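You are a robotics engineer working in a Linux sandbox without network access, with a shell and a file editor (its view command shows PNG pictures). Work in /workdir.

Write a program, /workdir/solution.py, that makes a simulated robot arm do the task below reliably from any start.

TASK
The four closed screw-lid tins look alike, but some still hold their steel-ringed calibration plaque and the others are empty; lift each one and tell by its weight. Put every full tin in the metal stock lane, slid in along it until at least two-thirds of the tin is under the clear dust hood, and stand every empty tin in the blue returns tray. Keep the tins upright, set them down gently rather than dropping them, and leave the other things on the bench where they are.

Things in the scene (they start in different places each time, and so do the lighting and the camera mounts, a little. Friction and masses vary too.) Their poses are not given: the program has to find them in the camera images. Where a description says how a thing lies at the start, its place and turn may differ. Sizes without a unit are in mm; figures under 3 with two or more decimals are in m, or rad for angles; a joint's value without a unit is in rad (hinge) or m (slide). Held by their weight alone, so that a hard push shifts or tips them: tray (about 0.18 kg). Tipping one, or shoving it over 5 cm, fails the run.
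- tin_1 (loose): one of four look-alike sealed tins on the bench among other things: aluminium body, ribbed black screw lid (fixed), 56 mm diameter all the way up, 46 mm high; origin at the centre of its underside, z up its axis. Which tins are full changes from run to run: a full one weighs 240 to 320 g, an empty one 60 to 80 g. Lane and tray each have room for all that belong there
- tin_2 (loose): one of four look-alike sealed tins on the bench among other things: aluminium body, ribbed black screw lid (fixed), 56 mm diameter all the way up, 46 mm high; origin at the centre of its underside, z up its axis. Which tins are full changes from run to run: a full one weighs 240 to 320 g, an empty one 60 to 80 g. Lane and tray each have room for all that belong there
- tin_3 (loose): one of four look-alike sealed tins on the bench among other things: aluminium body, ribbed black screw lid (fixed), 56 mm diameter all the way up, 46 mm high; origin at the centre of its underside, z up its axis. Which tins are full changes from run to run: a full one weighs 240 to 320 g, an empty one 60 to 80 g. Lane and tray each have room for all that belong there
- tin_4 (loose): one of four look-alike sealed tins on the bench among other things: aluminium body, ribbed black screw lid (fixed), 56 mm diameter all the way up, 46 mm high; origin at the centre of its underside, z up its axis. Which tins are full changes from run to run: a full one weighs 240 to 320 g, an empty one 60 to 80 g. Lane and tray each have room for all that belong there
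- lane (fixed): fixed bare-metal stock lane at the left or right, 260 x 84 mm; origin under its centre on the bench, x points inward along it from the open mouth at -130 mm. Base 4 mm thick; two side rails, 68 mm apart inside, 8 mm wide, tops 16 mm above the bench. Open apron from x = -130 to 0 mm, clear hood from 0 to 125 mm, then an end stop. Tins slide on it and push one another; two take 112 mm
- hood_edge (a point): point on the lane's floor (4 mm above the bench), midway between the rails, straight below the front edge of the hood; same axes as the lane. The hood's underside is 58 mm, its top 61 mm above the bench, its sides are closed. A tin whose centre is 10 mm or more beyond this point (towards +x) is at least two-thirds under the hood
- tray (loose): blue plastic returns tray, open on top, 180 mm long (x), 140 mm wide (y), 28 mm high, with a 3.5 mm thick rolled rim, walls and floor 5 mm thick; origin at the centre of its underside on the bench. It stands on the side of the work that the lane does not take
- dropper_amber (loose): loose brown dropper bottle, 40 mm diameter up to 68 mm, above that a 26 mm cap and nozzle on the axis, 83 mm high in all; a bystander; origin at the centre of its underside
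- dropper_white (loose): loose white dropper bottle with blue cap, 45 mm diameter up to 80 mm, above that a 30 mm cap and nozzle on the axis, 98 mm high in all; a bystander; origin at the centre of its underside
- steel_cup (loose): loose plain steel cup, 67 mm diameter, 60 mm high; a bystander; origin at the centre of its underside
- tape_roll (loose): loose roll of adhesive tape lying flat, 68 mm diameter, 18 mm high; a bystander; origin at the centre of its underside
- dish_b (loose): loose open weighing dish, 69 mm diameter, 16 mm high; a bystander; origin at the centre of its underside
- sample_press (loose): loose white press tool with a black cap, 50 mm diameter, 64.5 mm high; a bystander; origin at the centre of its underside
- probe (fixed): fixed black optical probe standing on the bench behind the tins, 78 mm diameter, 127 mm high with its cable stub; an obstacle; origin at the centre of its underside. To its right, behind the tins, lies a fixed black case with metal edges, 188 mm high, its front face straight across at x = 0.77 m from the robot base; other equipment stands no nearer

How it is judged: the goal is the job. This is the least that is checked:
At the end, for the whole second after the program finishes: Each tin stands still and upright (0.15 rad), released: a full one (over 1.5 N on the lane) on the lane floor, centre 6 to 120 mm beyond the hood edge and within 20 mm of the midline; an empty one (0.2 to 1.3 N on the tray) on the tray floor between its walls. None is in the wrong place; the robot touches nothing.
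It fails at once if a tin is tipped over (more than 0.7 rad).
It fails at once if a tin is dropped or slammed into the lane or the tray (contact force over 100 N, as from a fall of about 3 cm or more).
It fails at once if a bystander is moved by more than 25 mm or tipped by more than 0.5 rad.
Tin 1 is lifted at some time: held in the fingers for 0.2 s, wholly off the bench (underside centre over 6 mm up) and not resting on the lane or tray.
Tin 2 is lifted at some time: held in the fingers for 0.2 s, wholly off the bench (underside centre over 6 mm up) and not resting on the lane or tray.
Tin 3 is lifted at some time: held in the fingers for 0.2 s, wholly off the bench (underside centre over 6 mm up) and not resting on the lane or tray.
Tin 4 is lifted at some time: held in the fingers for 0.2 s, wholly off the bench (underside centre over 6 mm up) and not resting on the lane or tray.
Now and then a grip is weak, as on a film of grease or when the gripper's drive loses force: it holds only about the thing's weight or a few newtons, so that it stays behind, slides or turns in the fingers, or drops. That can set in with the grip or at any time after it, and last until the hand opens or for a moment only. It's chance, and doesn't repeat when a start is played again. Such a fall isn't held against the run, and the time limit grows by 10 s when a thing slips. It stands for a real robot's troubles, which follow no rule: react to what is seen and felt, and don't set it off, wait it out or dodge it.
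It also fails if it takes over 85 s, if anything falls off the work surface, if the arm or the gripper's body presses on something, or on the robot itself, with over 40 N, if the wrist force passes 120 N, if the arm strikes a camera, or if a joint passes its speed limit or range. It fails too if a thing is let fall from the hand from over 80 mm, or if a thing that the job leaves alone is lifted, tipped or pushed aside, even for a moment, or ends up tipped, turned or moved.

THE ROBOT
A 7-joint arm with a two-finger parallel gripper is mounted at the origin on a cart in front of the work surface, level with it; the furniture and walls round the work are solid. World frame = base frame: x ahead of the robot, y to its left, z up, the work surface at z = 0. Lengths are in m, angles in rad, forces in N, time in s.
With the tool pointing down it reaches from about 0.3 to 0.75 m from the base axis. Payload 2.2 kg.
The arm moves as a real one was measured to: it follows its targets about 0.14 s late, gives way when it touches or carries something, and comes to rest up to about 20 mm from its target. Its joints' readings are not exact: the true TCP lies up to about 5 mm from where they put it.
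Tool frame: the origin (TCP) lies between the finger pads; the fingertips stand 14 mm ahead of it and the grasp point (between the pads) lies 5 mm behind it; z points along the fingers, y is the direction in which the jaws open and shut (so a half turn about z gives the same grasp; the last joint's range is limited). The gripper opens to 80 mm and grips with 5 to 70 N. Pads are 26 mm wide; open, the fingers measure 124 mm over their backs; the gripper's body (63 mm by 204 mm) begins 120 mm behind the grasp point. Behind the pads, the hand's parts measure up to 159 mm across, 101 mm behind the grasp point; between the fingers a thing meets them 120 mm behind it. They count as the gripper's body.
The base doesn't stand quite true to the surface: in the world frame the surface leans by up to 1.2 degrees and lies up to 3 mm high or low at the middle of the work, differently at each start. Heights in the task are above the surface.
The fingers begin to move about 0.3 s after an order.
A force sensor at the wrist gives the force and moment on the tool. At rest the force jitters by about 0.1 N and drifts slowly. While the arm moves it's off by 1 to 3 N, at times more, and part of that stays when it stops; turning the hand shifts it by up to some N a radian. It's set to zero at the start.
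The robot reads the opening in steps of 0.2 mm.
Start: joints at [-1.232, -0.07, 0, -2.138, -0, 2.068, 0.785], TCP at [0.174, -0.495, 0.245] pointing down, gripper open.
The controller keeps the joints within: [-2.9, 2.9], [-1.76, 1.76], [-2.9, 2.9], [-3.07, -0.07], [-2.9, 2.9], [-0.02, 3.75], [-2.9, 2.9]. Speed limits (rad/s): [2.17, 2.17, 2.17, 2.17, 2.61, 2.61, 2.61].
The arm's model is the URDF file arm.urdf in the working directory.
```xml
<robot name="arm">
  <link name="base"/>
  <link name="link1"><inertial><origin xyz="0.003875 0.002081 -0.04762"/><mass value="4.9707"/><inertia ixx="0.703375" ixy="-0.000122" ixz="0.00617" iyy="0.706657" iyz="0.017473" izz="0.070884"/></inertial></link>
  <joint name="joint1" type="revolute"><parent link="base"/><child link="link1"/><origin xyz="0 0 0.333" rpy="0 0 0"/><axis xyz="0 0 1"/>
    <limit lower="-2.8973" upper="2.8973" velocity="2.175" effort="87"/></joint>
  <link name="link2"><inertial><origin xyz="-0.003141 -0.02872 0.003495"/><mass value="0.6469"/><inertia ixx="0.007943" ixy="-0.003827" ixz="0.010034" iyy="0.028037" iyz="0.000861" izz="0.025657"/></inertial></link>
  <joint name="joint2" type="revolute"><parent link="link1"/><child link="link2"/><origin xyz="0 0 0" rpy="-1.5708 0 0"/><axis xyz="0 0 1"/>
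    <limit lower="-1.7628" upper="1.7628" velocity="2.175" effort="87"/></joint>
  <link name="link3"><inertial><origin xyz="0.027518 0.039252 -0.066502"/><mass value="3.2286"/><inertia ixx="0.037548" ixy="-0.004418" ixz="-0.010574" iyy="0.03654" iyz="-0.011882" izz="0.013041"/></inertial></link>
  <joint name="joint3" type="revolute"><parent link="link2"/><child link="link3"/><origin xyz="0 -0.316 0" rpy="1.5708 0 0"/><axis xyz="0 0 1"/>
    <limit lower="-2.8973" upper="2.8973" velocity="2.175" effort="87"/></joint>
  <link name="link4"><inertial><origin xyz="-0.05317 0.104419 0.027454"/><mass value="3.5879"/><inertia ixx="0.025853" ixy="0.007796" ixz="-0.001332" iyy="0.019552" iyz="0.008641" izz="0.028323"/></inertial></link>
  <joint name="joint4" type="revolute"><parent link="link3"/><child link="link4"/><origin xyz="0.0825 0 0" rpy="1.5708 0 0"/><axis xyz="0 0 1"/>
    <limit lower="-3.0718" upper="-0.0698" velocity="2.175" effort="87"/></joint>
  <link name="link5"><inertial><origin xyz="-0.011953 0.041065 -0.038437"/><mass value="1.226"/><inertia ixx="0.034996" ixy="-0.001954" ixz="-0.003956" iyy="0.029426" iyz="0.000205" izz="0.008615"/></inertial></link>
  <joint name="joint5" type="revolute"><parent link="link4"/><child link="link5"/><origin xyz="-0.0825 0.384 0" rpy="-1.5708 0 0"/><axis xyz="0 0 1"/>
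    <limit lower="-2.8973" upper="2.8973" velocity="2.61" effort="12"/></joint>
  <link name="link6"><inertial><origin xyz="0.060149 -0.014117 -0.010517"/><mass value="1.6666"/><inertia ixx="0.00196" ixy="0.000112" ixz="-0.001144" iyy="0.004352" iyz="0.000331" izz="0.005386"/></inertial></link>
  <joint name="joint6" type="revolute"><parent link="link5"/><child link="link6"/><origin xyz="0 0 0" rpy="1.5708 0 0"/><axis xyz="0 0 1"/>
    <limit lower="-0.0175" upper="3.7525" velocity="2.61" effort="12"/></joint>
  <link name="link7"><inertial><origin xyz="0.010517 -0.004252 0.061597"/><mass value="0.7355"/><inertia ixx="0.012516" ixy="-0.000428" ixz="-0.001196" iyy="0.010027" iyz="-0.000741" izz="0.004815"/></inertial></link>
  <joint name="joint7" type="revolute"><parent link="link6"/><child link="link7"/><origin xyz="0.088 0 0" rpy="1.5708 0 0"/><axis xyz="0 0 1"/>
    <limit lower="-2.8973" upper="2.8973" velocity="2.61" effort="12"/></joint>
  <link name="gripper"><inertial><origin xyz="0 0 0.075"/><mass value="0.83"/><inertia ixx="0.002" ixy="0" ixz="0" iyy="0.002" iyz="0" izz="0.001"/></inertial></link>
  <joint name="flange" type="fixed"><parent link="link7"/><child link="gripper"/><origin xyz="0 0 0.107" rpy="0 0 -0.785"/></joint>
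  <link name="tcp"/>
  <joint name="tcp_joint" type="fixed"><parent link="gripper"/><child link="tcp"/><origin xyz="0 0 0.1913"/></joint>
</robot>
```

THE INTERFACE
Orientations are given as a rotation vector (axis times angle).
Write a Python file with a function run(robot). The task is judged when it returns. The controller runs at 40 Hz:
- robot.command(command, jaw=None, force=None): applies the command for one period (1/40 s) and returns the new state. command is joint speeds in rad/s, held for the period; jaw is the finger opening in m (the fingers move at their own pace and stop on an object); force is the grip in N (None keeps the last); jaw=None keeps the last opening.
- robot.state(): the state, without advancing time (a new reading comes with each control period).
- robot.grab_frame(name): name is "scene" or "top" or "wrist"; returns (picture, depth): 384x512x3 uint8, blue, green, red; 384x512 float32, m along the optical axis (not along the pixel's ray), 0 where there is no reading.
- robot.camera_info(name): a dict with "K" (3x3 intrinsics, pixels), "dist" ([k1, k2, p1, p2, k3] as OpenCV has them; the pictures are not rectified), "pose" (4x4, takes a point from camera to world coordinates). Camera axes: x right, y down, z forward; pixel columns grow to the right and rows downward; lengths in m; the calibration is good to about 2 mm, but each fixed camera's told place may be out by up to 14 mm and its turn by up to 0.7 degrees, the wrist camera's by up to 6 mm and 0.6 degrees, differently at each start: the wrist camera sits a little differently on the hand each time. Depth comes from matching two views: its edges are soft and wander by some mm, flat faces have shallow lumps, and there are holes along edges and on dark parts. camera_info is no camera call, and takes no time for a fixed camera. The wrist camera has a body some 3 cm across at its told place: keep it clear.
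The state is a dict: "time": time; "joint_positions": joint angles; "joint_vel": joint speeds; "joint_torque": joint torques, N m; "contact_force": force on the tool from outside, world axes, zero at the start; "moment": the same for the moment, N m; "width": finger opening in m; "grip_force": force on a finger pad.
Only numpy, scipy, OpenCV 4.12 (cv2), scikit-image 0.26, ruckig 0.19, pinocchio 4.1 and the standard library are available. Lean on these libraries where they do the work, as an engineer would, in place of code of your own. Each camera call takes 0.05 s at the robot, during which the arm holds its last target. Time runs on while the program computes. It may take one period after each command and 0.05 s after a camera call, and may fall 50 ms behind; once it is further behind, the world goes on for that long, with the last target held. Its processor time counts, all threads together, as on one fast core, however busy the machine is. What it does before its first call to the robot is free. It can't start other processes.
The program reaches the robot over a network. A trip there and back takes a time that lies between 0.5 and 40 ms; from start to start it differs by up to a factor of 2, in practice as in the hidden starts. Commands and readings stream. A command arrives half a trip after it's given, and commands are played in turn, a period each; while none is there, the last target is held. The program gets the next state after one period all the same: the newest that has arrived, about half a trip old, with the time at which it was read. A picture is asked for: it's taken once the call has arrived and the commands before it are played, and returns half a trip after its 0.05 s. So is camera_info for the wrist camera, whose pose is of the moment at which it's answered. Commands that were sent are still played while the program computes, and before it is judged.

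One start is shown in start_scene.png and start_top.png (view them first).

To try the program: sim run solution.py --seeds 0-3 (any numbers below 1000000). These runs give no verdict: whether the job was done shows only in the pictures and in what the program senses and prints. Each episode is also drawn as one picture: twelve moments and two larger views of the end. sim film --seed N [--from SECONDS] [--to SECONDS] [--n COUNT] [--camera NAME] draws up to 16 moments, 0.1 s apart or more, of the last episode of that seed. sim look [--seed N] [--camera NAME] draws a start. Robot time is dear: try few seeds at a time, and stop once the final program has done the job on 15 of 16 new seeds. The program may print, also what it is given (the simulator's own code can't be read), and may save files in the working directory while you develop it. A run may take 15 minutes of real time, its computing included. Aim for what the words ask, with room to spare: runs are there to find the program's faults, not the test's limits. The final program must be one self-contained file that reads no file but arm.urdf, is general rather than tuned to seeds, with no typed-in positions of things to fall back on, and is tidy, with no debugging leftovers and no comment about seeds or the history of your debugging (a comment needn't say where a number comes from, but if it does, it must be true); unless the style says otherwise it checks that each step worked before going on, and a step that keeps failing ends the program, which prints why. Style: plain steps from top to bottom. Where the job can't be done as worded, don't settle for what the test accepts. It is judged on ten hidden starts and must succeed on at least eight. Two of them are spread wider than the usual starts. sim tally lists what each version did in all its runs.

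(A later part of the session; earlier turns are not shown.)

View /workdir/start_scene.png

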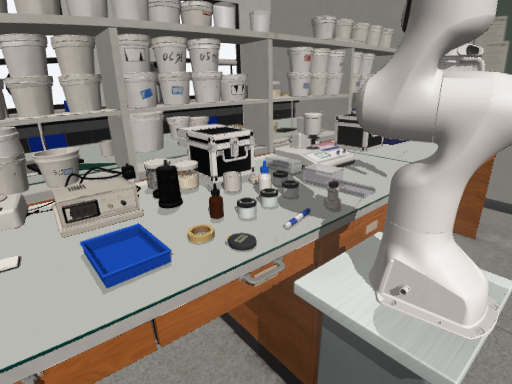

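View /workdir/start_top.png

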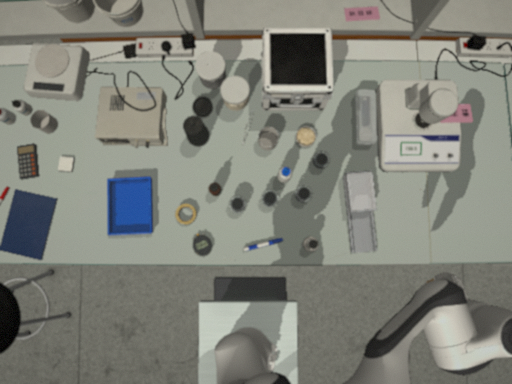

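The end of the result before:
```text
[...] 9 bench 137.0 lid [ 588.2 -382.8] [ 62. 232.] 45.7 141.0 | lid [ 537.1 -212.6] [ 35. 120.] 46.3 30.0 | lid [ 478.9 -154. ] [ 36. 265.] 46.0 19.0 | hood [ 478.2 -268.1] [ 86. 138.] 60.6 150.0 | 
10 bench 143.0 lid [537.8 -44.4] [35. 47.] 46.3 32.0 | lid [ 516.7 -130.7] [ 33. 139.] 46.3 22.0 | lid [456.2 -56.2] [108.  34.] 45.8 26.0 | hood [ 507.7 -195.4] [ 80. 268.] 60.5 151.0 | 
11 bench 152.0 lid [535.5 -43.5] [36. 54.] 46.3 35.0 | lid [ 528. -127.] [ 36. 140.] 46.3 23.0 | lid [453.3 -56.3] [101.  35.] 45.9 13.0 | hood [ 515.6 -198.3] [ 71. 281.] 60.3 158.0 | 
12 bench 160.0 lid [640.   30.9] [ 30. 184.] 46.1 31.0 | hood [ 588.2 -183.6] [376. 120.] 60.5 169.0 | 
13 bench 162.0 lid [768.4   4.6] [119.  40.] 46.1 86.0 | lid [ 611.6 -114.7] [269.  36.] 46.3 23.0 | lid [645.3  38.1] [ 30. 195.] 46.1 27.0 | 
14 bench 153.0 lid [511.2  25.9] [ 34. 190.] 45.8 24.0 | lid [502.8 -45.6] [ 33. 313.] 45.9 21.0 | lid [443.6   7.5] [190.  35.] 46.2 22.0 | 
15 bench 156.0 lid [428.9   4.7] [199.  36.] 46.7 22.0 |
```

```bash
cd /workdir; cat > solution.py <<'E'
"""Sort four tins by weight: full ones under the lane's hood, empty ones into the tray.

The top camera gives a rough layout and the wrist camera the exact one. Each tin is then
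picked, weighed with the wrist force sensor, carried, set down by feel and checked by sight.
Lengths are in m. "Height" is measured from the bench, z in the robot's base frame.
"""
from collections import deque
from dataclasses import dataclass

import cv2
import numpy as np
import pinocchio as pin
from ruckig import InputParameter, Ruckig, Trajectory
from scipy.optimize import least_squares

DT = 1 / 40

# The things on the bench.
TIN_RADIUS, TIN_HEIGHT = 0.028, 0.046
LID_RADIUS = 0.0185                     # the flat black disc that the cameras see on a lid
HOOD_SIZE, HOOD_TOP = np.array([0.130, 0.084]), 0.061
LANE_FLOOR, RAIL_TOP, APRON_LENGTH = 0.004, 0.016, 0.130
TRAY_SIZE, TRAY_INSIDE = np.array([0.180, 0.140]), np.array([0.170, 0.130])
TRAY_FLOOR, TRAY_RIM = 0.005, 0.028

# The hand.
TIP = 0.014                             # fingertips ahead of the TCP
PAD_HALF_WIDTH = 0.013
FINGER_STEPS = [(0.0, 0.008), (0.010, 0.014), (0.022, 0.022), (0.038, 0.031), (0.066, 0.041)]
"""The wedge of a finger, as (distance from its tip, thickness from there on)."""

# The way the job is done.
GRIP_FORCE = 50.0
GRIP_DEPTH = 0.012                      # TCP below the lid of a held tin
JAW_PICK, JAW_RELEASE, JAW_PUSH = 0.076, 0.065, 0.012
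EMPTY_WEIGHT, FULL_WEIGHT = (0.25, 1.3), (1.8, 3.9)
LANE_SET_DOWN = -0.050                  # tin centre along the lane, from the hood's edge
LANE_GOAL, LANE_ENOUGH = 0.021, 0.014
TRAY_SLOTS = np.array([[0.0, 0.029], [-0.049, -0.018], [0.049, -0.018]])
TRIES = 5


class Failure(Exception):
    """The job can't go on."""


class Mishap(Exception):
    """A step went wrong in a way that another try may mend."""


def rot2(angle):
    c, s = np.cos(angle), np.sin(angle)
    return np.array([[c, -s], [s, c]])


def distance(a, b):
    """Distance between two points as seen from above."""
    return float(np.hypot(a[0] - b[0], a[1] - b[1]))


@dataclass
class Frame:
    """A place and a turn on the bench."""
    xy: np.ndarray
    yaw: float

    def to_world(self, local):
        return self.xy + np.asarray(local) @ rot2(self.yaw).T

    def to_local(self, world):
        return (np.asarray(world)[..., :2] - self.xy) @ rot2(self.yaw)


@dataclass(eq=False)
class Lid:
    """A lid as seen in one picture."""
    centre: np.ndarray
    height: float
    normal: np.ndarray

    @property
    def tilt(self):
        return float(np.arccos(min(self.normal[2], 1.0)))


@dataclass(eq=False)
class Tin:
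    name: str
    xy: np.ndarray
    full: bool | None = None            # None until it has been weighed
    stowed: bool = False


# ---------------------------------------------------------------------------- the arm

class Arm:
    """Moves the downward-pointing tool along straight lines.

    The arm acts as a soft spring and damper with sticky joints. So the target sent to it leads
    the wanted path by what damping, inertia and friction take, and a PI loop removes the rest.
    """
    JOINT_SPRING = np.array([40, 30, 50, 25, 35, 25, 10.0])
    JOINT_DAMPER = np.array([4, 6, 5, 5, 3, 2, 1.0])
    FLANGE_SPRING = np.array([400, 400, 400, 15, 15, 15.0])
    FLANGE_DAMPER = np.array([37, 37, 37, 2, 2, 2.0])
    FRICTION = np.array([0.4, 0.9, 0.4, 0.65, 0.28, 0.36, 0.28])
    MAX_SPEED = np.array([2.17] * 4 + [2.61] * 3)

    def __init__(self, robot, model):
        self.robot, self.model, self.data = robot, model, model.createData()
        self.tcp_id, self.flange_id = model.getFrameId("tcp"), model.getFrameId("gripper")
        self.state = robot.state()
        self.q = self.state["joint_positions"].copy()       # the wanted joint angles
        self.target = self.q.copy()                         # the controller's target
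        self.integral = np.zeros(7)
        self.in_flight = deque([(self.q, np.zeros(7))] * 3, maxlen=3)
        self.jaw = self.width
        pose = self.pose()
        self.p, self.yaw = pose[:3, 3], float(np.arctan2(pose[1, 0], pose[0, 0]))

    @property
    def width(self):
        return self.state["width"]

    @property
    def force(self):
        return self.state["contact_force"]

    @property
    def tcp(self):
        return self.pose()[:3, 3]

    def pose(self, q=None):
        q = self.state["joint_positions"] if q is None else q
        pin.framesForwardKinematics(self.model, self.data, q)
        return self.data.oMf[self.tcp_id].homogeneous.copy()

    def jacobian(self, q, frame):
        return pin.computeFrameJacobian(self.model, self.data, q, frame, pin.LOCAL_WORLD_ALIGNED)

    def solve(self, p, yaw, q):
        """Joint angles near q that point the tool down at p. Joint 3 keeps its angle."""
        turn = pin.rpy.rpyToMatrix(np.pi, 0.0, yaw)
        for _ in range(30):
            pose = self.pose(q)
            error = np.concatenate([p - pose[:3, 3], pin.log3(turn @ pose[:3, :3].T)])
            if np.abs(error).max() < 2e-5:
                if np.all(q > self.model.lowerPositionLimit + 0.04) and \
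                        np.all(q < self.model.upperPositionLimit - 0.04):
                    return q
                break
            jac = self.jacobian(q, self.tcp_id)
            jac[:, 2] = 0
            q = q + jac.T @ np.linalg.solve(jac @ jac.T + 1e-6 * np.eye(6), error)
        raise Failure(f"the point {np.round(p, 3)} is out of reach")

    def track(self, q, speed, accel):
        """Follow the wanted motion for one period."""
        self.q = q
        self.in_flight.append((q, speed))
        due_q, due_speed = self.in_flight[0]
        error = due_q - self.state["joint_positions"]
        self.integral = np.clip(self.integral + 3.5 * DT * error, -0.06, 0.06)
        jac = self.jacobian(q, self.flange_id)
        spring = np.diag(self.JOINT_SPRING) + jac.T @ (self.FLANGE_SPRING[:, None] * jac)
        damper = np.diag(self.JOINT_DAMPER) + jac.T @ (self.FLANGE_DAMPER[:, None] * jac)
        inertia = pin.rnea(self.model, self.data, q, speed, accel).copy() \
            - pin.computeGeneralizedGravity(self.model, self.data, q)
        torque = inertia + damper @ speed + self.FRICTION * np.tanh((speed + 5 * error) / 0.02)
        target = q + np.linalg.solve(spring, torque) + 0.9 * error + self.integral \
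            + 0.05 * (due_speed - self.state["joint_vel"])
        command = np.clip((target - self.target) / DT, -0.9 * self.MAX_SPEED, 0.9 * self.MAX_SPEED)
        self.target = self.target + command * DT
        self.state = self.robot.command(command, jaw=self.jaw, force=GRIP_FORCE)

    def rest(self, seconds):
        """Hold the target still and return the mean force on the tool."""
        forces = []
        for _ in range(round(seconds / DT)):
            self.state = self.robot.command(np.zeros(7), jaw=self.jaw, force=GRIP_FORCE)
            forces.append(self.force)
        return np.mean(forces, axis=0)

    def plan(self, p, yaw, speed, accel):
        """Joint angles, one set per period, along a straight line to p and yaw."""
        span = max(np.linalg.norm(p - self.p) / speed, abs(yaw - self.yaw) / 1.7, 1e-3)
        request, profile = InputParameter(1), Trajectory(1)
        request.target_position, request.max_velocity = [span], [1.0]
        request.max_acceleration, request.max_jerk = [accel / speed], [7 * accel / speed]
        Ruckig(1).calculate(request, profile)
        duration = profile.duration
        while True:
            path = [self.q]
            for t in np.linspace(0, profile.duration, int(duration / DT) + 2)[1:]:
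                s = profile.at_time(t)[0][0] / span
                path.append(self.solve(self.p + s * (p - self.p), self.yaw + s * (yaw - self.yaw), path[-1]))
            load = np.max(np.abs(np.diff(path, axis=0)) / DT / self.MAX_SPEED)
            if load < 0.7:
                return np.array(path + [path[-1]])
            duration *= load / 0.65

    def move(self, p, yaw=None, speed=0.5, accel=1.8, until=None):
        """Go straight to p. If until() comes true on the way, stop there and return True."""
        p, yaw = np.array(p, float), self.yaw if yaw is None else yaw
        path = self.plan(p, yaw, speed, accel)
        for before, q, after in zip(path, path[1:], path[2:]):
            self.track(q, (after - before) / (2 * DT), (after - 2 * q + before) / DT ** 2)
            if until and until():
                self.stop_here()
                return True
        self.p, self.yaw = p, yaw
        return False

    def move_z(self, z, **options):
        return self.move([self.p[0], self.p[1], z], **options)

    def stop_here(self):
        """Make the place where the arm is the place where it is wanted."""
        pose = self.pose()
        self.yaw += float(np.angle((pose[0, 0] + 1j * pose[1, 0]) * np.exp(-1j * self.yaw)))
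        self.p = pose[:3, 3]
        self.q = self.solve(self.p, self.yaw, self.q)
        self.in_flight.extend([(self.q, np.zeros(7))] * 3)

    def settle(self, within=0.002):
        """Let the PI loop bring the tool to rest near its goal, for 0.6 s at the most."""
        for step in range(round(0.6 / DT)):
            self.track(self.q, np.zeros(7), np.zeros(7))
            speed = self.jacobian(self.q, self.tcp_id)[:3] @ self.state["joint_vel"]
            if step >= 2 and np.linalg.norm(self.tcp - self.p) < within and np.linalg.norm(speed) < 0.012:
                return

    def set_jaw(self, opening):
        """Move the fingers, with nothing between them, and wait until they are there."""
        self.jaw = opening
        for _ in range(round(2.0 / DT)):
            if abs(self.width - opening) < 0.002:
                return
            self.rest(DT)
        raise Mishap(f"the fingers stopped at {self.width * 1000:.0f} mm")


# ---------------------------------------------------------------------------- seeing

class Camera:
    """One of the robot's cameras, with the undistorted ray of every pixel."""

    def __init__(self, robot, name):
        self.robot, self.name = robot, name
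        info = robot.camera_info(name)
        self.told_pose, self.focal = info["pose"], info["K"][0, 0]
        pixels = np.dstack(np.meshgrid(np.arange(512.0), np.arange(384.0)))
        flat = cv2.undistortPoints(pixels.reshape(-1, 1, 2), info["K"], info["dist"])
        self.rays = np.dstack([flat.reshape(384, 512, 2), np.ones((384, 512))]).astype(np.float32)

    def view(self, pose):
        return View(*self.robot.grab_frame(self.name), self, pose)


class WristCamera(Camera):
    """The wrist camera, with its place on the hand corrected from how it sees the fingers."""

    def __init__(self, robot, arm):
        super().__init__(robot, "wrist")
        self.arm = arm
        self.mount = np.linalg.inv(arm.pose()) @ self.told_pose
        depth = robot.grab_frame("wrist")[1]
        points = (self.rays * depth[..., None])[depth > 0] @ self.mount[:3, :3].T + self.mount[:3, 3]
        x, y, _ = points[(points[:, 2] > -0.085) & (points[:, 2] < -0.010)].T
        off_pad = np.abs(y) - arm.width / 2
        pads = (np.abs(x) < 0.005) & (np.abs(off_pad) < 0.010)
        flanks = (x > 0) & (np.abs(off_pad - 0.013) < 0.005)
        if min(np.sum(pads & (y > 0)), np.sum(pads & (y < 0)), np.sum(flanks)) < 100:
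            raise Failure("the wrist camera doesn't see the fingers")
        self.mount[0, 3] -= np.median(x[flanks]) - PAD_HALF_WIDTH
        self.mount[1, 3] -= (np.median(y[pads & (y > 0)]) + np.median(y[pads & (y < 0)])) / 2

    def look(self):
        """Bring the arm to rest and take a picture."""
        self.arm.settle()
        picture, depth = self.robot.grab_frame("wrist")
        self.arm.rest(DT)
        view = View(picture, depth, self, self.arm.pose() @ self.mount)
        return view


class View:
    """A picture, with the world point and the height above the bench of every pixel."""

    def __init__(self, picture, depth, camera, pose):
        self.depth, self.focal = depth, camera.focal
        self.eye = pose[:3, 3].astype(np.float32)
        self.rays = cv2.transform(camera.rays, pose[:3, :3])
        self.points = self.eye + self.rays * depth[..., None]
        self.hue, self.saturation, self.value = cv2.split(cv2.cvtColor(picture, cv2.COLOR_BGR2HSV))
        self.fingers = np.zeros(depth.shape, bool)
        if camera.name == "wrist":
            orange = (self.hue > 10) & (self.hue < 32) & (self.saturation > 150)
            self.fingers = grow(orange & (depth > 0) & (depth < 0.21), 5)
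        self.valid = (depth > 0) & ~self.fingers
        self.bench = self.fit_bench()
        self.height = self.points[..., 2] - self.bench_z(self.points)
        on_bench = self.valid & (np.abs(self.height) < 0.003)
        self.bench_value = float(np.median(self.value[::3, ::3][on_bench[::3, ::3]]))

    def fit_bench(self):
        """The plane z = a x + b y + c of the bench."""
        points = self.points[::5, ::5][self.valid[::5, ::5]]
        points = points[(np.abs(points[:, 2]) < 0.035) & (points[:, 0] > 0.3) & (np.abs(points[:, 1]) < 0.6)]
        if len(points) < 200:
            raise Failure("the bench is out of sight")
        return fit_plane(points, np.percentile(points[:, 2], 35), (0.015, 0.008, 0.004, 0.003, 0.0025))

    def bench_z(self, points):
        return points[..., 0] * self.bench[0] + points[..., 1] * self.bench[1] + self.bench[2]

    def hit(self, mask, plane):
        """Where the rays of the masked pixels meet the plane z = a x + b y + c."""
        normal = np.array([-plane[0], -plane[1], 1.0])
        rays = self.rays[mask].reshape(-1, 3)
        return self.eye + rays * ((plane[2] - self.eye @ normal) / (rays @ normal))[:, None]

    def hit_height(self, mask, height):
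        return self.hit(mask, self.bench + [0, 0, height])[:, :2]


def grow(mask, pixels):
    return cv2.dilate(mask.astype(np.uint8), np.ones((2 * pixels + 1,) * 2, np.uint8)) > 0


def fill_holes(mask, view):
    """The mask with the depth image's small holes in it closed."""
    return mask | (~grow(~grow(mask, 2), 2) & (view.depth == 0))


def blobs(mask, least):
    """The connected parts of the mask that have at least so many pixels."""
    count, labels, stats, _ = cv2.connectedComponentsWithStats(mask.astype(np.uint8), connectivity=4)
    return [labels == k for k in range(1, count) if stats[k, cv2.CC_STAT_AREA] >= least]


def fit_plane(points, level, bands):
    """Fit z = a x + b y + c from a level start, dropping points outside ever narrower bands."""
    design = np.column_stack([points[:, :2], np.ones(len(points))]).astype(float)
    plane = np.array([0.0, 0.0, level])
    for band in bands:
        near = np.abs(design @ plane - points[:, 2]) < band
        if near.sum() >= 3:
            plane = np.linalg.lstsq(design[near], points[near, 2], rcond=None)[0]
    return plane


def enclose(points):
    """The smallest rectangle round the points: its frame (x along it, away from the robot), its size."""
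    centre, size, degrees = cv2.minAreaRect(points.astype(np.float32))
    yaw = np.radians(degrees + (0 if size[0] >= size[1] else 90))
    return Frame(np.array(centre), (yaw + np.pi / 2) % np.pi - np.pi / 2), np.sort(size)[::-1]


def best_rectangle(outlines, size, tolerance):
    """The frame of the point set whose enclosing rectangle is most like the given size."""
    fits = [(np.abs(found - size).max(), frame) for frame, found in map(enclose, outlines)]
    misfit, frame = min(fits, key=lambda fit: fit[0], default=(np.inf, None))
    return frame if misfit < tolerance else None


def find_tray(view, tolerance):
    blue = (np.abs(view.hue.astype(int) - 108) < 12) & (view.saturation > 130)
    trays = [blob for blob in blobs(blue, 1200)
             if np.percentile(view.height[blob & (view.depth > 0)], 95) > 0.015
             and np.median(view.height[blob & (view.depth > 0)]) < 0.012]
    return best_rectangle([view.hit_height(blob, TRAY_RIM - 0.001) for blob in trays], TRAY_SIZE, tolerance)


def hood_tops(view, band):
    level = fill_holes(view.valid & (np.abs(view.height - HOOD_TOP) < band), view)
    return blobs(grow(~grow(~level, 2), 2), 500)


def find_lane(view, band, tolerance):
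    """The lane's frame, with its origin under the hood's front edge, from a view of the whole hood."""
    hood = best_rectangle([view.hit_height(top, HOOD_TOP) for top in hood_tops(view, band)], HOOD_SIZE, tolerance)
    return hood and Frame(hood.to_world([-HOOD_SIZE[0] / 2, 0]), hood.yaw)


def refine_lane(view, lane, refit_yaw=False):
    """Fit the lane's frame to the hood's front and side edges, as far as they are in the picture."""
    top = np.zeros(view.depth.shape, bool)
    for blob in hood_tops(view, 0.005):
        if distance(view.hit_height(blob, HOOD_TOP).mean(0), lane.to_world([0.05, 0])) < 0.045:
            top |= blob
    top = ~grow(~grow(top, 4), 4)
    outline = view.hit_height(top & grow(~top, 1) & ~grow(view.fingers, 3), HOOD_TOP)
    x, y = lane.to_local(outline).T
    half = HOOD_SIZE[1] / 2
    front = outline[(np.abs(x) < 0.010) & (np.abs(y) < half - 0.012)]
    left, right = (outline[(x > 0.010) & (x < 0.115) & (np.abs(y - side) < 0.012)] for side in (half, -half))
    if min(len(front), len(left), len(right)) < 15:
        return None

    def misfit(change):
        frame, swell = Frame(lane.xy + change[:2], lane.yaw + refit_yaw * change[2]), change[3]
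        return np.concatenate([frame.to_local(front)[:, 0] + swell, frame.to_local(left)[:, 1] - half - swell,
                               frame.to_local(right)[:, 1] + half + swell])

    change = least_squares(misfit, np.zeros(4), loss="soft_l1", f_scale=0.001).x
    return Frame(lane.xy + change[:2], lane.yaw + refit_yaw * change[2])


def find_rough_lids(view):
    """Places in the top camera's picture that look like a lid, the likeliest first."""
    dark = view.value < 0.5 * view.bench_value
    found = []
    for blob in blobs(fill_holes(view.valid & (view.height > 0.036), view), 30):
        size = np.sqrt(blob.sum() / np.pi) * view.eye[2] / view.focal
        peak = np.percentile(view.height[blob & view.valid], 75) if (blob & view.valid).any() else 0
        if size < 0.032 and abs(peak - TIN_HEIGHT) < 0.010 and dark[blob].mean() > 0.4:
            xy = view.hit_height(blob & dark, TIN_HEIGHT).mean(0)
            if 0.27 < xy[0] and np.hypot(*xy) < 0.8:
                found.append((abs(peak - TIN_HEIGHT) + abs(size - LID_RADIUS), xy))
    return [xy for _, xy in sorted(found, key=lambda item: item[0])]


def find_lids(view):
    """The lids in a wrist picture: dark flat discs of the right size, level or a little tilted."""
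    dark = (view.value < 0.62 * view.bench_value) & ~view.fingers
    raised = dark & fill_holes(view.valid & (view.height > 0.038), view)
    raised |= dark & (view.depth == 0) & grow(raised, 4)
    inset = cv2.distanceTransform(raised.astype(np.uint8), cv2.DIST_L2, 5)
    lids = []
    for blob in blobs(inset > 5, 12):
        row, column = np.unravel_index(np.argmax(inset * blob), blob.shape)
        reach = int(inset[row, column]) * 2 + 6
        lid = fit_lid(view, dark, np.s_[max(row - reach, 0):row + reach, max(column - reach, 0):column + reach], blob)
        if lid and all(distance(lid.centre, other.centre) > TIN_RADIUS for other in lids):
            lids.append(lid)
    return lids


def fit_lid(view, dark, window, core):
    """Fit a disc to the dark pixels that lie in the plane of the core's top; None if it isn't a lid."""
    points, valid, dark = view.points[window], view.valid[window], dark[window]
    seed = points[core[window] & valid]
    if len(seed) < 8:
        return None
    plane = fit_plane(seed, np.percentile(seed[:, 2], 70), (0.005, 0.004, 0.003, 0.002))
    in_plane = np.abs(points @ np.array([plane[0], plane[1], -1.0]) + plane[2]) < 0.004
    flat = cv2.morphologyEx((dark & (in_plane | ~valid)).astype(np.uint8), cv2.MORPH_OPEN, np.ones((5, 5), np.uint8))
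    disc = max(blobs(flat, 50), key=np.sum, default=None)
    if disc is None:
        return None
    face = view.hit(window, plane)[disc.ravel()]
    centre = face.mean(0)
    spread = 2 * np.sqrt(np.abs(np.linalg.eigvalsh(np.cov(face.T))[1:]))
    normal = np.array([-plane[0], -plane[1], 1.0]) / np.hypot(np.hypot(plane[0], plane[1]), 1.0)
    if np.abs(spread - LID_RADIUS).max() > 0.003 or normal[2] < 0.75:
        return None
    return Lid(centre, float(centre[2] - view.bench_z(centre)), normal)


def nearest_lid(lids, xy, within):
    lid = min(lids, key=lambda lid: distance(lid.centre, xy), default=None)
    return lid if lid and distance(lid.centre, xy) < within else None


def depth_under_hood(view, lane):
    """How far beyond the hood's edge the hindmost tin stands, seen through the hood; None if none is."""
    dark = (view.value < 0.8 * view.bench_value) & ~view.fingers
    return None


# ---------------------------------------------------------------------------- keeping clear

class Bench:
    """A height map of what stands on the bench. Each cell keeps the view most nearly above it."""
    CELL, CORNER, SHAPE = 0.004, np.array([0.2, -0.7]), (190, 350)

    def __init__(self):
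        self.height = np.zeros(self.SHAPE)
        self.slant = np.full(self.SHAPE, np.inf)
        self.xy = self.CORNER + (np.moveaxis(np.indices(self.SHAPE), 0, -1) + 0.5) * self.CELL
        self.tins = []
        self.samples = []
        self.plane = np.zeros(3)

    def add_points(self, xy, height, slant):
        cells = np.floor((xy - self.CORNER) / self.CELL).astype(int)
        inside = np.all((cells >= 0) & (cells < self.SHAPE), axis=1)
        seen = np.full(self.SHAPE, -np.inf)
        np.maximum.at(seen, tuple(cells[inside].T), height[inside].astype(float))
        better = np.isfinite(seen) & (slant < self.slant)
        self.height[better], self.slant[better] = seen[better], slant[better]

    def add_view(self, view):
        """Take in a wrist picture made with an empty hand."""
        usable = view.valid & ~grow(view.fingers, 3)
        slant = np.linalg.norm(self.xy - view.eye[:2], axis=-1) / view.eye[2]
        self.add_points(view.points[usable][:, :2], view.height[usable], slant)
        self.samples.append(view.points[::9, ::9][(usable & (np.abs(view.height) < 0.002))[::9, ::9]])
        samples = np.vstack(self.samples)
        self.plane = fit_plane(samples, np.median(samples[:, 2]), (0.03, 0.006))

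    def erase(self, xy):
        """Take a tin out of the map: tins move, so they are kept as a list."""
        around = np.linalg.norm(self.xy - xy, axis=-1) < TIN_RADIUS + 0.009
        self.height[around & (self.height < TIN_HEIGHT + 0.008)] = 0
        self.slant[around] = 0

    def z(self, xy):
        return float(self.plane @ [xy[0], xy[1], 1.0])

    def obstacles(self, xy, radius, without=None, above=0.009):
        """Points (x, y, height) on the things within the radius of xy, leaving out one tin."""
        cells = (self.height > above) & (np.linalg.norm(self.xy - xy, axis=-1) < radius)
        ring = np.column_stack([np.cos(np.arange(32) * np.pi / 16), np.sin(np.arange(32) * np.pi / 16)])
        points = [np.column_stack([self.xy[cells], self.height[cells]])]
        for tin in self.tins:
            if tin is not without and distance(tin.xy, xy) < radius + TIN_RADIUS:
                outline = tin.xy + TIN_RADIUS * np.vstack([ring, ring[::4] / 2])
                points.append(np.column_stack([outline, np.full(len(outline), TIN_HEIGHT + TRAY_FLOOR)]))
        return np.vstack(points)


def hand_boxes(opening, holding):
    """The hand as boxes: rows of (x, y, half length, half width, rounding, underside above the TCP)."""
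    boxes = [(0, side * (opening + thick) / 2, PAD_HALF_WIDTH, thick / 2, 0, start - TIP)
             for start, thick in FINGER_STEPS for side in (1, -1)]
    boxes += [(0, 0, 0.025, 0.080, 0, 0.095),               # knuckles
              (0, 0, 0.032, 0.102, 0, 0.125),               # body
              (0.060, 0, 0.035, 0.030, 0, 0.145),           # camera
              (0, 0, 0, 0, 0.130, 0.230)]                   # wrist
    if holding:
        boxes.append((0, 0, 0, 0, TIN_RADIUS, GRIP_DEPTH - TIN_HEIGHT))
    return np.array(boxes)


def gaps(boxes, hand, points):
    """Sideways distance from each box of the hand to each point."""
    outside = np.abs(hand.to_local(points) - boxes[:, None, :2]) - boxes[:, None, 2:4]
    return np.linalg.norm(np.maximum(outside, 0), axis=-1) + np.minimum(outside.max(-1), 0) - boxes[:, 4:5]


def clearance(boxes, hand, tcp_height, points):
    """The least sideways distance between the hand and the points that reach up to it."""
    in_the_way = points[:, 2] + 0.003 > tcp_height + boxes[:, 5:6]
    return float(np.min(gaps(boxes, hand, points), where=in_the_way, initial=0.1))


def yaw_choices(xy, step=np.pi / 12):
    """Turns of the hand that the last joint allows at xy."""
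    return np.arctan2(xy[1], xy[0]) + np.arange(-1.8, 2.1, step)


# ---------------------------------------------------------------------------- the job

class Job:
    def __init__(self, robot, model):
        self.arm = Arm(robot, model)
        self.top = Camera(robot, "top")
        self.wrist = WristCamera(robot, self.arm)
        self.bench = Bench()
        self.lane = self.tray = None

    def say(self, text):
        print(f"{self.arm.state['time']:5.1f} s  {text}")

    # ------------------------------------------------------------------ getting about

    def travel(self, xy, yaw, height, held=None):
        """Go up, across and down to bring the TCP to a height over xy, passing over what is in the way."""
        arm, bench = self.arm, self.bench
        start, length = arm.p[:2], distance(arm.p, xy)
        boxes = hand_boxes(arm.width if held else max(arm.width, arm.jaw), held is not None)
        points = bench.obstacles((start + xy) / 2, length / 2 + 0.16, without=held)
        cruise = 0.0
        for s in np.linspace(0, 1, int(length / 0.015 + abs(yaw - arm.yaw) / 0.2) + 2):
            hand = Frame(start + s * (xy - start), arm.yaw + s * (yaw - arm.yaw))
            near = points[np.abs(points[:, :2] - hand.xy).max(1) < 0.145]
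            under = gaps(boxes, hand, near) < 0.014
            needed = np.max(near[:, 2] - boxes[:, 5:6], where=under, initial=0.04)
            cruise = max(cruise, needed + 0.016)
        speed = dict(speed=0.4, accel=1.4) if held else {}
        if arm.p[2] < bench.z(start) + cruise - 0.002:
            arm.move_z(bench.z(start) + cruise, **speed)
        arm.move([*xy, bench.z(xy) + max(cruise, height)], yaw, **speed)
        if cruise > height + 0.002:
            self.lower(bench.z(xy) + height)

    def lower(self, z, speed=0.25):
        """Go straight down through free space, and back off if something is in the way after all."""
        arm = self.arm
        free = arm.force[2]
        if arm.move_z(z, speed=speed, accel=1.2, until=lambda: arm.force[2] - free > 8):
            arm.move_z(arm.p[2] + 0.02)
            raise Mishap("the hand met something on its way down")

    def look_down_on(self, xy, height, yaw=0.0):
        """Take a picture with the camera, which sits ahead of the TCP, nearly above xy."""
        place = xy - rot2(yaw) @ [0.05, 0]
        place *= min(1.0, (0.80 - 0.45 * height) / np.linalg.norm(place))
        self.travel(place, yaw, height)
        return self.wrist.look()

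    # ------------------------------------------------------------------ finding things

    def survey(self):
        """Find the tins, the lane and the tray, and map everything else."""
        for _ in range(TRIES):
            top = self.top.view(self.top.told_pose)
            tray, lane, lids = find_tray(top, 0.025), find_lane(top, 0.009, 0.022), find_rough_lids(top)
            if tray and lane and len(lids) >= 4:
                break
        else:
            raise Failure("the top camera doesn't show the tray, the lane and four tins")
        sketch = top.valid & (np.linalg.norm(top.points[..., :2] - self.arm.p[:2], axis=-1) > 0.14) \
            & (top.points[..., 0] > 0.28)
        self.bench.add_points(top.points[sketch][:, :2], top.height[sketch], np.full(Bench.SHAPE, 9.0))

        lids.sort(key=lambda xy: xy[0])
        stops = [("tray", tray.xy, 0.24, tray.yaw), ("lane", lane.to_world([0.04, 0]), 0.20, lane.yaw),
                 ("tins", np.mean(lids[:2], axis=0), 0.27, 0.0), ("tins", np.mean(lids[2:], axis=0), 0.27, 0.0)]
        views = []
        for name, xy, height, yaw in sorted(stops, key=lambda stop: stop[1][1]):
            for extra in (0.0, 0.04, 0.08):
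                view = self.look_down_on(xy, height + extra, yaw)
                if name == "tray":
                    self.tray = find_tray(view, 0.008)
                if name == "lane":
                    self.lane = find_lane(view, 0.005, 0.010)
                    self.lane = self.lane and refine_lane(view, self.lane, refit_yaw=True)
                if name == "tins" or getattr(self, name):
                    break
            else:
                raise Failure(f"the wrist camera doesn't find the {name}")
            views.append(view)

        # Move the top camera's sketch onto the wrist camera's frame, to fill in what that missed.
        rough, exact = np.array([tray.xy, lane.xy]), np.array([self.tray.xy, self.lane.xy])
        before, after = (Frame(pair.mean(0), np.arctan2(*(pair[1] - pair[0])[::-1])) for pair in (rough, exact))
        self.bench = Bench()
        self.bench.add_points(after.to_world(before.to_local(top.points[sketch])), top.height[sketch],
                              np.full(Bench.SHAPE, 9.0))
        seen = []
        for view in views:
            self.bench.add_view(view)
            seen += [(distance(lid.centre, view.eye), lid.centre[:2]) for lid in find_lids(view)
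                     if abs(lid.height - TIN_HEIGHT) < 0.005]
        seen = [xy for _, xy in sorted(seen, key=lambda item: item[0])]
        places = []
        for xy in seen + [after.to_world(before.to_local(xy)) for xy in lids]:
            if len(places) < 4 and all(distance(xy, other) > 0.04 for other in places):
                places.append(xy)
                self.bench.erase(xy)
        self.bench.tins = [Tin(f"tin {'ABCD'[k]}", xy) for k, xy in enumerate(places)]
        self.say(f"lane at {self.lane.xy.round(3)}, tray at {self.tray.xy.round(3)}, "
                 f"tins at {np.round(places, 3).tolist()}")

    def find_again(self, tin):
        """Look for a tin that has left the hand, first where it was last known and then all round."""
        others = [other for other in self.bench.tins if other is not tin]
        for height, shift in ((0.22, (0, 0)), (0.30, (-0.08, 0)), (0.30, (0.08, 0)), (0.30, (0, 0.2)), (0.30, (0, -0.2))):
            lids = find_lids(self.look_down_on(tin.xy + shift, height))
            lids = [lid for lid in lids if lid.height < TIN_HEIGHT + TRAY_RIM]
            for other in others:
                lid = nearest_lid(lids, other.xy, 0.03)
                if lid:
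                    other.xy = lid.centre[:2]
                    lids.remove(lid)
            lid = nearest_lid(lids, tin.xy, 0.4)
            if lid:
                tin.xy = lid.centre[:2]
                return lid
        raise Failure(f"{tin.name} is nowhere to be seen standing upright")

    def held_lid(self, view):
        """The lid of the tin in the hand."""
        tcp = self.arm.tcp
        lid = nearest_lid(find_lids(view), tcp, 0.025)
        if not lid or not self.holding() or tcp[2] + GRIP_DEPTH - lid.centre[2] > 0.024:
            raise Mishap("the tin is not in the hand")
        return lid

    def holding(self):
        return abs(self.arm.width - 2 * TIN_RADIUS) < 0.005

    # ------------------------------------------------------------------ picking and weighing

    def best_grasp(self, tin):
        """The turn of the hand that leaves the most room round the fingers: (score, yaw, opening)."""
        points = self.bench.obstacles(tin.xy, 0.17, without=tin)
        grasps = []
        for opening, cost in ((JAW_PICK, 0.0), (JAW_RELEASE + 0.003, 0.005)):
            boxes = hand_boxes(opening, holding=False)
            for yaw in yaw_choices(tin.xy):
                room = clearance(boxes, Frame(tin.xy, yaw), TIN_HEIGHT - GRIP_DEPTH, points)
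                grasps.append((min(room, 0.018) + 0.05 * room - cost - 0.002 * abs(yaw), yaw, opening))
        return max(grasps)

    def pick(self, tin):
        """Grip the tin. Returns the vertical force on the tool before it takes the weight."""
        arm = self.arm
        score, yaw, arm.jaw = self.best_grasp(tin)
        if score < -0.008:
            raise Failure(f"there is no room for the fingers round {tin.name}")
        self.travel(tin.xy, yaw, 0.11)
        lid = nearest_lid(find_lids(self.wrist.look()), tin.xy, 0.03)
        if not lid:
            raise Mishap("the tin is not where it was expected")
        tin.xy = lid.centre[:2]
        arm.set_jaw(arm.jaw)
        if distance(arm.p, tin.xy) > 0.008:
            arm.move([*tin.xy, arm.p[2]])
        free = arm.force[2]
        if arm.move(lid.centre - [0, 0, GRIP_DEPTH], speed=0.2, accel=1.0, until=lambda: arm.force[2] - free > 5):
            raise Mishap("a finger met something on its way down")
        arm.settle()
        arm.jaw = 0.0
        unloaded = arm.rest(0.3)[2]
        for _ in range(round(1.5 / DT)):
            width = arm.width
            arm.rest(2 * DT)
            if arm.width < 2 * TIN_RADIUS + 0.004 and (abs(arm.width - width) < 0.0005 or not self.holding()):
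                break
        if not self.holding():
            raise Mishap(f"the fingers closed to {arm.width * 1000:.0f} mm")
        arm.stop_here()
        return unloaded

    def weigh(self, tin, unloaded):
        """Lift the tin clear, weigh it, and see that it hangs free and firm."""
        arm = self.arm
        arm.move_z(arm.p[2] + 0.022, speed=0.15, accel=0.8)
        arm.settle(within=0.004)
        for _ in range(3):
            arm.rest(0.1)
            weight = unloaded - arm.rest(0.4)[2]
            lid = self.held_lid(self.wrist.look())
            slid = arm.tcp[2] + GRIP_DEPTH - lid.centre[2]
            self.say(f"{tin.name}: {weight:.2f} N, slid {slid*1000:.1f} h {lid.height*1000:.1f} tilt {lid.tilt:.2f} grip {arm.state['grip_force']:.0f}")
            if slid > 0.005 or lid.height < TIN_HEIGHT + 0.012:
                raise Mishap(f"the tin slid {slid * 1000:.0f} mm in the fingers")
            for full, (least, most) in ((False, EMPTY_WEIGHT), (True, FULL_WEIGHT)):
                if least < weight < most:
                    tin.full = full
                    self.say(f"{tin.name} weighs {weight:.2f} N: {'full' if full else 'empty'}")
                    return
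        raise Mishap(f"{weight:.2f} N is the weight of neither a full nor an empty tin")

    # ------------------------------------------------------------------ setting down

    def set_down(self, tin, xy, floor, view):
        """Stand the held tin at xy on a floor of the given height, by feel, and let go."""
        arm = self.arm
        lid = self.held_lid(view)
        foot = lid.centre - TIN_HEIGHT * lid.normal
        goal = arm.tcp + [*(xy - (lid.centre + foot)[:2] / 2), view.bench_z(xy) + floor - foot[2]]
        self.say(f"shift {((goal-arm.tcp)*1000).round(1)} inhand {((lid.centre-arm.tcp)*1000).round(1)} tilt {lid.tilt:.2f}")
        if distance(arm.p, goal) > 0.002:
            arm.move([*goal[:2], arm.p[2]])
        arm.settle(within=0.0012)
        loaded = arm.rest(0.1)[2]
        touch = loaded + (4.0 if tin.full else 2.0)
        tin.xy = xy
        if not arm.move(goal + [0, 0, 0.006], speed=0.1, accel=0.5, until=lambda: arm.force[2] > touch + 1):
            arm.move(goal - [0, 0, 0.006], speed=0.025, accel=0.3, until=lambda: arm.force[2] > touch)
        self.say(f"touch err {((arm.tcp-goal)*1000).round(1)} F {arm.force[2]-loaded:.1f}")
        if arm.tcp[2] > goal[2] + 0.006 and self.holding():
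            arm.move_z(goal[2] + 0.035, speed=0.15)
            return False
        arm.set_jaw(JAW_RELEASE)
        return True

    def tray_slot(self, tin):
        """A free place in the tray, and a turn of the hand that keeps the fingers clear there."""
        tray = self.tray
        points = self.bench.obstacles(tray.xy, 0.22, without=tin)
        outside = np.any(np.abs(tray.to_local(points)) > TRAY_SIZE / 2 + 0.006, axis=1)
        corners = TRAY_INSIDE / 2 * np.array([[1, 1], [-1, 1], [-1, -1], [1, -1], [1, 1]])
        wall = tray.to_world(np.vstack([np.linspace(a, b, 30) for a, b in zip(corners, corners[1:])]))
        points = np.vstack([points[outside | (points[:, 2] > TRAY_RIM + 0.012)],
                            np.column_stack([wall, np.full(len(wall), TRAY_RIM)])])
        boxes = hand_boxes(JAW_RELEASE, holding=True)
        height = TRAY_FLOOR + TIN_HEIGHT - GRIP_DEPTH
        grid = np.mgrid[-0.049:0.05:0.014, -0.029:0.03:0.0145].reshape(2, -1).T
        for slots in (*TRAY_SLOTS[:, None], grid):
            choices = []
            for xy in tray.to_world(slots):
                near = points[np.linalg.norm(points[:, :2] - xy, axis=1) < 0.12]
                if clearance(boxes[-1:], Frame(xy, 0.0), height, near) > 0.003:
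                    for yaw in tray.yaw + np.radians(np.arange(-90, 91, 15)):
                        room = clearance(boxes[:-1], Frame(xy, yaw), height, near)
                        choices.append((min(room, 0.010) - 0.001 * abs(yaw - self.arm.yaw), *xy, yaw))
            score, x, y, yaw = max(choices, default=(0, 0, 0, 0))
            if score > 0.002:
                return np.array([x, y]), yaw
        raise Failure("there is no free place in the tray")

    def put_in_tray(self, tin):
        xy, yaw = self.tray_slot(tin)
        self.carry(tin, xy, yaw, TRAY_RIM + 0.012)
        if not self.set_down(tin, xy, TRAY_FLOOR, self.wrist.look()):
            raise Failure("something in the tray is in the way")

    def put_on_lane(self, tin):
        self.carry(tin, self.lane.to_world([LANE_SET_DOWN, 0]), self.lane.yaw, RAIL_TOP + 0.014)
        for _ in range(3):
            view = self.wrist.look()
            lane = refine_lane(view, self.lane)
            self.say(f"lane moved {lane and (1000*self.lane.to_local(lane.xy)).round(1)}")
            self.lane = lane or self.lane
            if self.set_down(tin, self.lane.to_world([LANE_SET_DOWN, 0]), LANE_FLOOR, view):
                return
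        raise Failure("the tin doesn't go down between the rails")

    def carry(self, tin, xy, yaw, underside):
        """Bring the held tin over xy, with its underside at the given height."""
        self.travel(xy, yaw, underside + TIN_HEIGHT - GRIP_DEPTH, held=tin)
        tin.xy = xy

    def let_go_and_look(self, tin):
        """Open the hand, lift it clear and see where the tin stands."""
        arm = self.arm
        arm.set_jaw(max(arm.jaw, JAW_RELEASE))
        arm.move_z(max(arm.p[2], self.bench.z(arm.p) + 0.10), speed=0.3, accel=1.5)
        lid = nearest_lid(find_lids(self.wrist.look()), tin.xy, 0.025) or self.find_again(tin)
        tin.xy = lid.centre[:2]
        return lid

    def stands_in_tray(self, lid):
        inside = np.all(np.abs(self.tray.to_local(lid.centre)) < TRAY_INSIDE / 2 - TIN_RADIUS + 0.004)
        return inside and lid.tilt < 0.12 and lid.height < TRAY_FLOOR + TIN_HEIGHT + 0.004

    def stands_on_lane(self, lid):
        x, y = self.lane.to_local(lid.centre)
        return TIN_RADIUS - APRON_LENGTH < x < 0 and abs(y) < 0.010 and lid.tilt < 0.12 \
            and lid.height < LANE_FLOOR + TIN_HEIGHT + 0.004

    def push_in(self, tin):
        """Slide the tin under the hood with the side of the nearly closed fingers."""
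        arm, lane = self.arm, self.lane
        reach = TIN_RADIUS + PAD_HALF_WIDTH
        arm.jaw = JAW_PUSH
        behind = lane.to_world([lane.to_local(tin.xy)[0] - reach - 0.010, 0])
        self.travel(behind, lane.yaw, 0.085)
        arm.set_jaw(JAW_PUSH)
        self.lower(self.bench.z(behind) + LANE_FLOOR + 0.012 + TIP)
        arm.settle()
        free = arm.rest(0.1)
        end = lane.to_world([LANE_GOAL - reach, 0])
        jammed = arm.move([*end, arm.p[2] + self.bench.z(end) - self.bench.z(behind)], speed=0.08, accel=0.3,
                          until=lambda: np.linalg.norm(arm.force - free) > 15)
        arm.settle(within=0.001)
        self.say(f"pushed to {(lane.to_local(arm.tcp)+[reach,0])*1000} jam {jammed} F {arm.force-free}")
        arm.move([*lane.to_world([LANE_GOAL - reach - 0.015, 0]), arm.p[2]])
        tin.xy = lane.to_world([LANE_GOAL, 0])
        arm.jaw = JAW_RELEASE
        arm.move_z(self.bench.z(end) + 0.10)
        view = self.wrist.look()

    # ------------------------------------------------------------------ one tin, and all of them

    def stow(self, tin):
        """Take one tin to where it belongs. After a mishap, find it again and go on from there."""
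        for _ in range(TRIES):
            try:
                unloaded = self.pick(tin)
                self.weigh(tin, unloaded)
                (self.put_on_lane if tin.full else self.put_in_tray)(tin)
            except Mishap as mishap:
                self.say(f"{tin.name}: {mishap}")
            lid = self.let_go_and_look(tin)
            self.say(f"lid h {lid.height*1000:.1f} tilt {lid.tilt:.2f} tray {(self.tray.to_local(lid.centre)*1000).round(1)} lane {(self.lane.to_local(lid.centre)*1000).round(1)}")
            if tin.full is False and self.stands_in_tray(lid):
                self.say(f"{tin.name} stands in the tray")
                return
            if tin.full and self.stands_on_lane(lid):
                self.push_in(tin)
                return
        raise Failure(f"{tin.name} is not in its place after {TRIES} tries")

    def run(self):
        self.survey()
        waiting = list(self.bench.tins)
        while waiting:
            tin = max(waiting, key=lambda tin: self.best_grasp(tin)[0] - 0.02 * distance(tin.xy, self.arm.p))
            self.stow(tin)
            waiting.remove(tin)
        self.say("all four tins are in their places")


def run(robot):
    model = pin.buildModelFromUrdf("arm.urdf")
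    try:
        Job(robot, model).run()
    except (Failure, Mishap) as reason:
        print(f"stopped: {reason}")
E
cat > t3.py <<'E'
import pickle,glob,time,numpy as np,solution as S
np.set_printoptions(precision=4,suppress=True)
class R:
    def __init__(s,ci):s.ci=ci
    def camera_info(s,n):return s.ci
for f in sorted(glob.glob('data/e1*')):
    L,P=pickle.load(open(f,'rb'))
    t=time.time();cam=S.Camera(R(P[0][2]),'top');print(time.time()-t);v=S.View(*P[0][1],cam,P[0][2]['pose'])
    print(S.find_tray(v,.025),S.find_lane(v,.009,.022),S.find_rough_lids(v),time.time()-t)
    cam=S.Camera(R(P[1][2]),'wrist')
    for k in range(2,16):
        t=time.time();v=S.View(*P[k][1],cam,P[k][2]['pose']);t1=time.time()-t
        l=S.find_lids(v);t2=time.time()-t
        ln=S.find_lane(v,.005,.01)
        print(k,round(t1,3),round(t2,3),[(*(x.centre[:2]*1000).round(1).tolist(),round(x.height*1000,1),round(x.tilt,2)) for x in l],S.find_tray(v,.008),ln,ln and S.refine_lane(v,ln,True))
E
OMP_NUM_THREADS=1 python3 t3.py
```

```text
0.03778791427612305
Frame(xy=array([ 0.4093, -0.3433]), yaw=np.float64(-0.03698451648042145)) Frame(xy=array([0.4434, 0.3706]), yaw=np.float64(0.12215185886418012)) [array([ 0.511 , -0.0802]), array([ 0.6019, -0.0032]), array([ 0.5479, -0.2249]), array([0.5908, 0.1144])] 0.09485673904418945
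2 0.009 0.02 [(607.8, -12.6, 46.4, 0.02), (593.9, 105.4, 46.6, 0.04), (556.8, -237.6, 46.4, 0.04), (517.2, -90.9, 46.6, 0.03)] None None None
3 0.01 0.022 [(610.2, -11.2, 46.3, 0.01), (596.0, 106.9, 46.7, 0.05), (558.9, -237.2, 46.5, 0.05), (519.5, -91.4, 46.5, 0.02)] None None None
4 0.008 0.014 [(612.1, -9.2, 46.4, 0.0), (598.7, 108.6, 46.3, 0.05)] None Frame(xy=array([0.4507, 0.3545]), yaw=np.float64(0.2133919741921333)) Frame(xy=array([0.4514, 0.3558]), yaw=np.float64(0.1949385859301097))
5 0.008 0.013 [(598.5, 108.5, 46.4, 0.01)] None Frame(xy=array([0.4502, 0.3565]), yaw=np.float64(0.1870578050955891)) Frame(xy=array([0.4507, 0.3562]), yaw=np.float64(0.18913409636740774))
6 0.009 0.02 [(610.2, -11.3, 46.5, 0.01), (596.3, 106.6, 46.5, 0.02), (520.2, -90.7, 46.6, 0.01)] None None None
7 0.008 0.018 [(555.9, -238.2, 46.5, 0.03), (516.6, -92.1, 46.5, 0.03)] Frame(xy=array([ 0.4193, -0.3577]), yaw=np.float64(-0.03345143382026716)) None None
8 0.009 0.018 [(555.9, -238.5, 46.4, 0.03), (516.3, -91.7, 46.4, 0.03)] Frame(xy=array([ 0.4197, -0.3577]), yaw=np.float64(-0.03276154193988212)) None None
9 0.009 0.018 [(556.0, -238.4, 46.5, 0.02), (516.5, -91.7, 46.5, 0.02)] Frame(xy=array([ 0.4193, -0.3577]), yaw=np.float64(-0.03202291421154868)) None None
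10 0.009 0.019 [(607.0, -13.9, 46.3, 0.03), (516.6, -92.9, 46.6, 0.03), (555.5, -240.0, 46.6, 0.04)] None None None
11 0.009 0.018 [(516.6, -92.8, 46.6, 0.02), (556.2, -238.9, 46.6, 0.01)] None None None
12 0.008 0.022 [(561.6, -237.0, 46.7, 0.02), (613.6, -11.2, 46.2, 0.01)] None None None
13 0.008 0.021 [(613.0, -11.7, 46.3, 0.01)] None None None
14 0.008 0.015 [(520.8, -88.8, 46.4, 0.01)] None Frame(xy=array([0.4466, 0.3548]), yaw=np.float64(0.1700873769707909)) None
15 0.009 0.016 [(520.5, -88.4, 46.4, 0.03)] None None None
0.02731466293334961
Frame(xy=array([0.4888, 0.2919]), yaw=np.float64(0.10506576632428821)) Frame(xy=array([ 0.4279, -0.2555]), yaw=np.float64(-0.16542864269688806)) [array([ 0.5533, -0.0424]), array([ 0.4292, -0.062 ]), array([0.6088, 0.079 ]), array([ 0.534 , -0.1747])] 0.06422948837280273
2 0.008 0.018 [(593.6, 81.8, 46.4, 0.02), (542.2, -41.5, 46.3, 0.02), (527.6, -172.4, 46.7, 0.02), (421.7, -61.9, 46.3, 0.05)] None Frame(xy=array([ 0.4212, -0.2553]), yaw=np.float64(-0.17072646905338296)) Frame(xy=array([ 0.4225, -0.2539]), yaw=np.float64(-0.18809614881471404))
3 0.008 0.02 [(596.2, 83.5, 46.6, 0.04), (544.4, -41.0, 46.5, 0.02), (530.1, -171.7, 46.7, 0.03), (424.6, -61.4, 46.2, 0.06)] None Frame(xy=array([ 0.4241, -0.2517]), yaw=np.float64(-0.1704071560386815)) Frame(xy=array([ 0.4255, -0.2508]), yaw=np.float64(-0.18569879443495843))
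4 0.008 0.014 [(598.5, 86.2, 46.3, 0.04), (547.6, -38.0, 46.5, 0.03), (427.2, -59.0, 46.6, 0.01)] Frame(xy=array([0.476 , 0.2943]), yaw=np.float64(0.1265665477136908)) None None
5 0.008 0.014 [] Frame(xy=array([0.4756, 0.293 ]), yaw=np.float64(0.12806445099118435)) None None
6 0.01 0.019 [(595.4, 82.8, 46.5, 0.01), (544.8, -41.7, 46.6, 0.02), (530.1, -171.6, 46.5, 0.02)] None None None
7 0.008 0.016 [(526.9, -172.9, 46.5, 0.01), (421.7, -63.6, 46.4, 0.02)] None Frame(xy=array([ 0.4207, -0.2557]), yaw=np.float64(-0.17987788950722194)) Frame(xy=array([ 0.4207, -0.2552]), yaw=np.float64(-0.18306171250368472))
8 0.008 0.017 [(527.2, -172.9, 46.5, 0.01), (421.5, -63.7, 46.5, 0.03)] None Frame(xy=array([ 0.4211, -0.2559]), yaw=np.float64(-0.18023581835772795)) None
9 0.007 0.014 [(527.0, -173.1, 46.5, 0.02), (421.4, -63.3, 46.4, 0.02)] None Frame(xy=array([ 0.4211, -0.2557]), yaw=np.float64(-0.17726080110400133)) Frame(xy=array([ 0.4208, -0.2555]), yaw=np.float64(-0.1800513142936266))
10 0.007 0.014 [(544.0, -43.2, 46.5, 0.02), (529.5, -174.2, 46.6, 0.03), (424.5, -63.2, 46.2, 0.03)] None None None
11 0.006 0.016 [(544.8, -43.3, 46.4, 0.02), (530.3, -174.2, 46.6, 0.03), (424.5, -63.6, 46.3, 0.02)] None None None
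12 0.006 0.016 [(531.7, -171.5, 46.4, 0.07), (597.1, 83.8, 46.4, 0.0)] None None None
13 0.006 0.02 [(531.4, -172.0, 46.5, 0.04)] None None None
14 0.009 0.017 [(545.3, -39.1, 46.5, 0.01), (531.3, -169.8, 46.2, 0.04), (424.4, -59.9, 46.5, 0.03)] None None None
15 0.008 0.014 [(424.9, -59.8, 46.7, 0.03)] None None None
```

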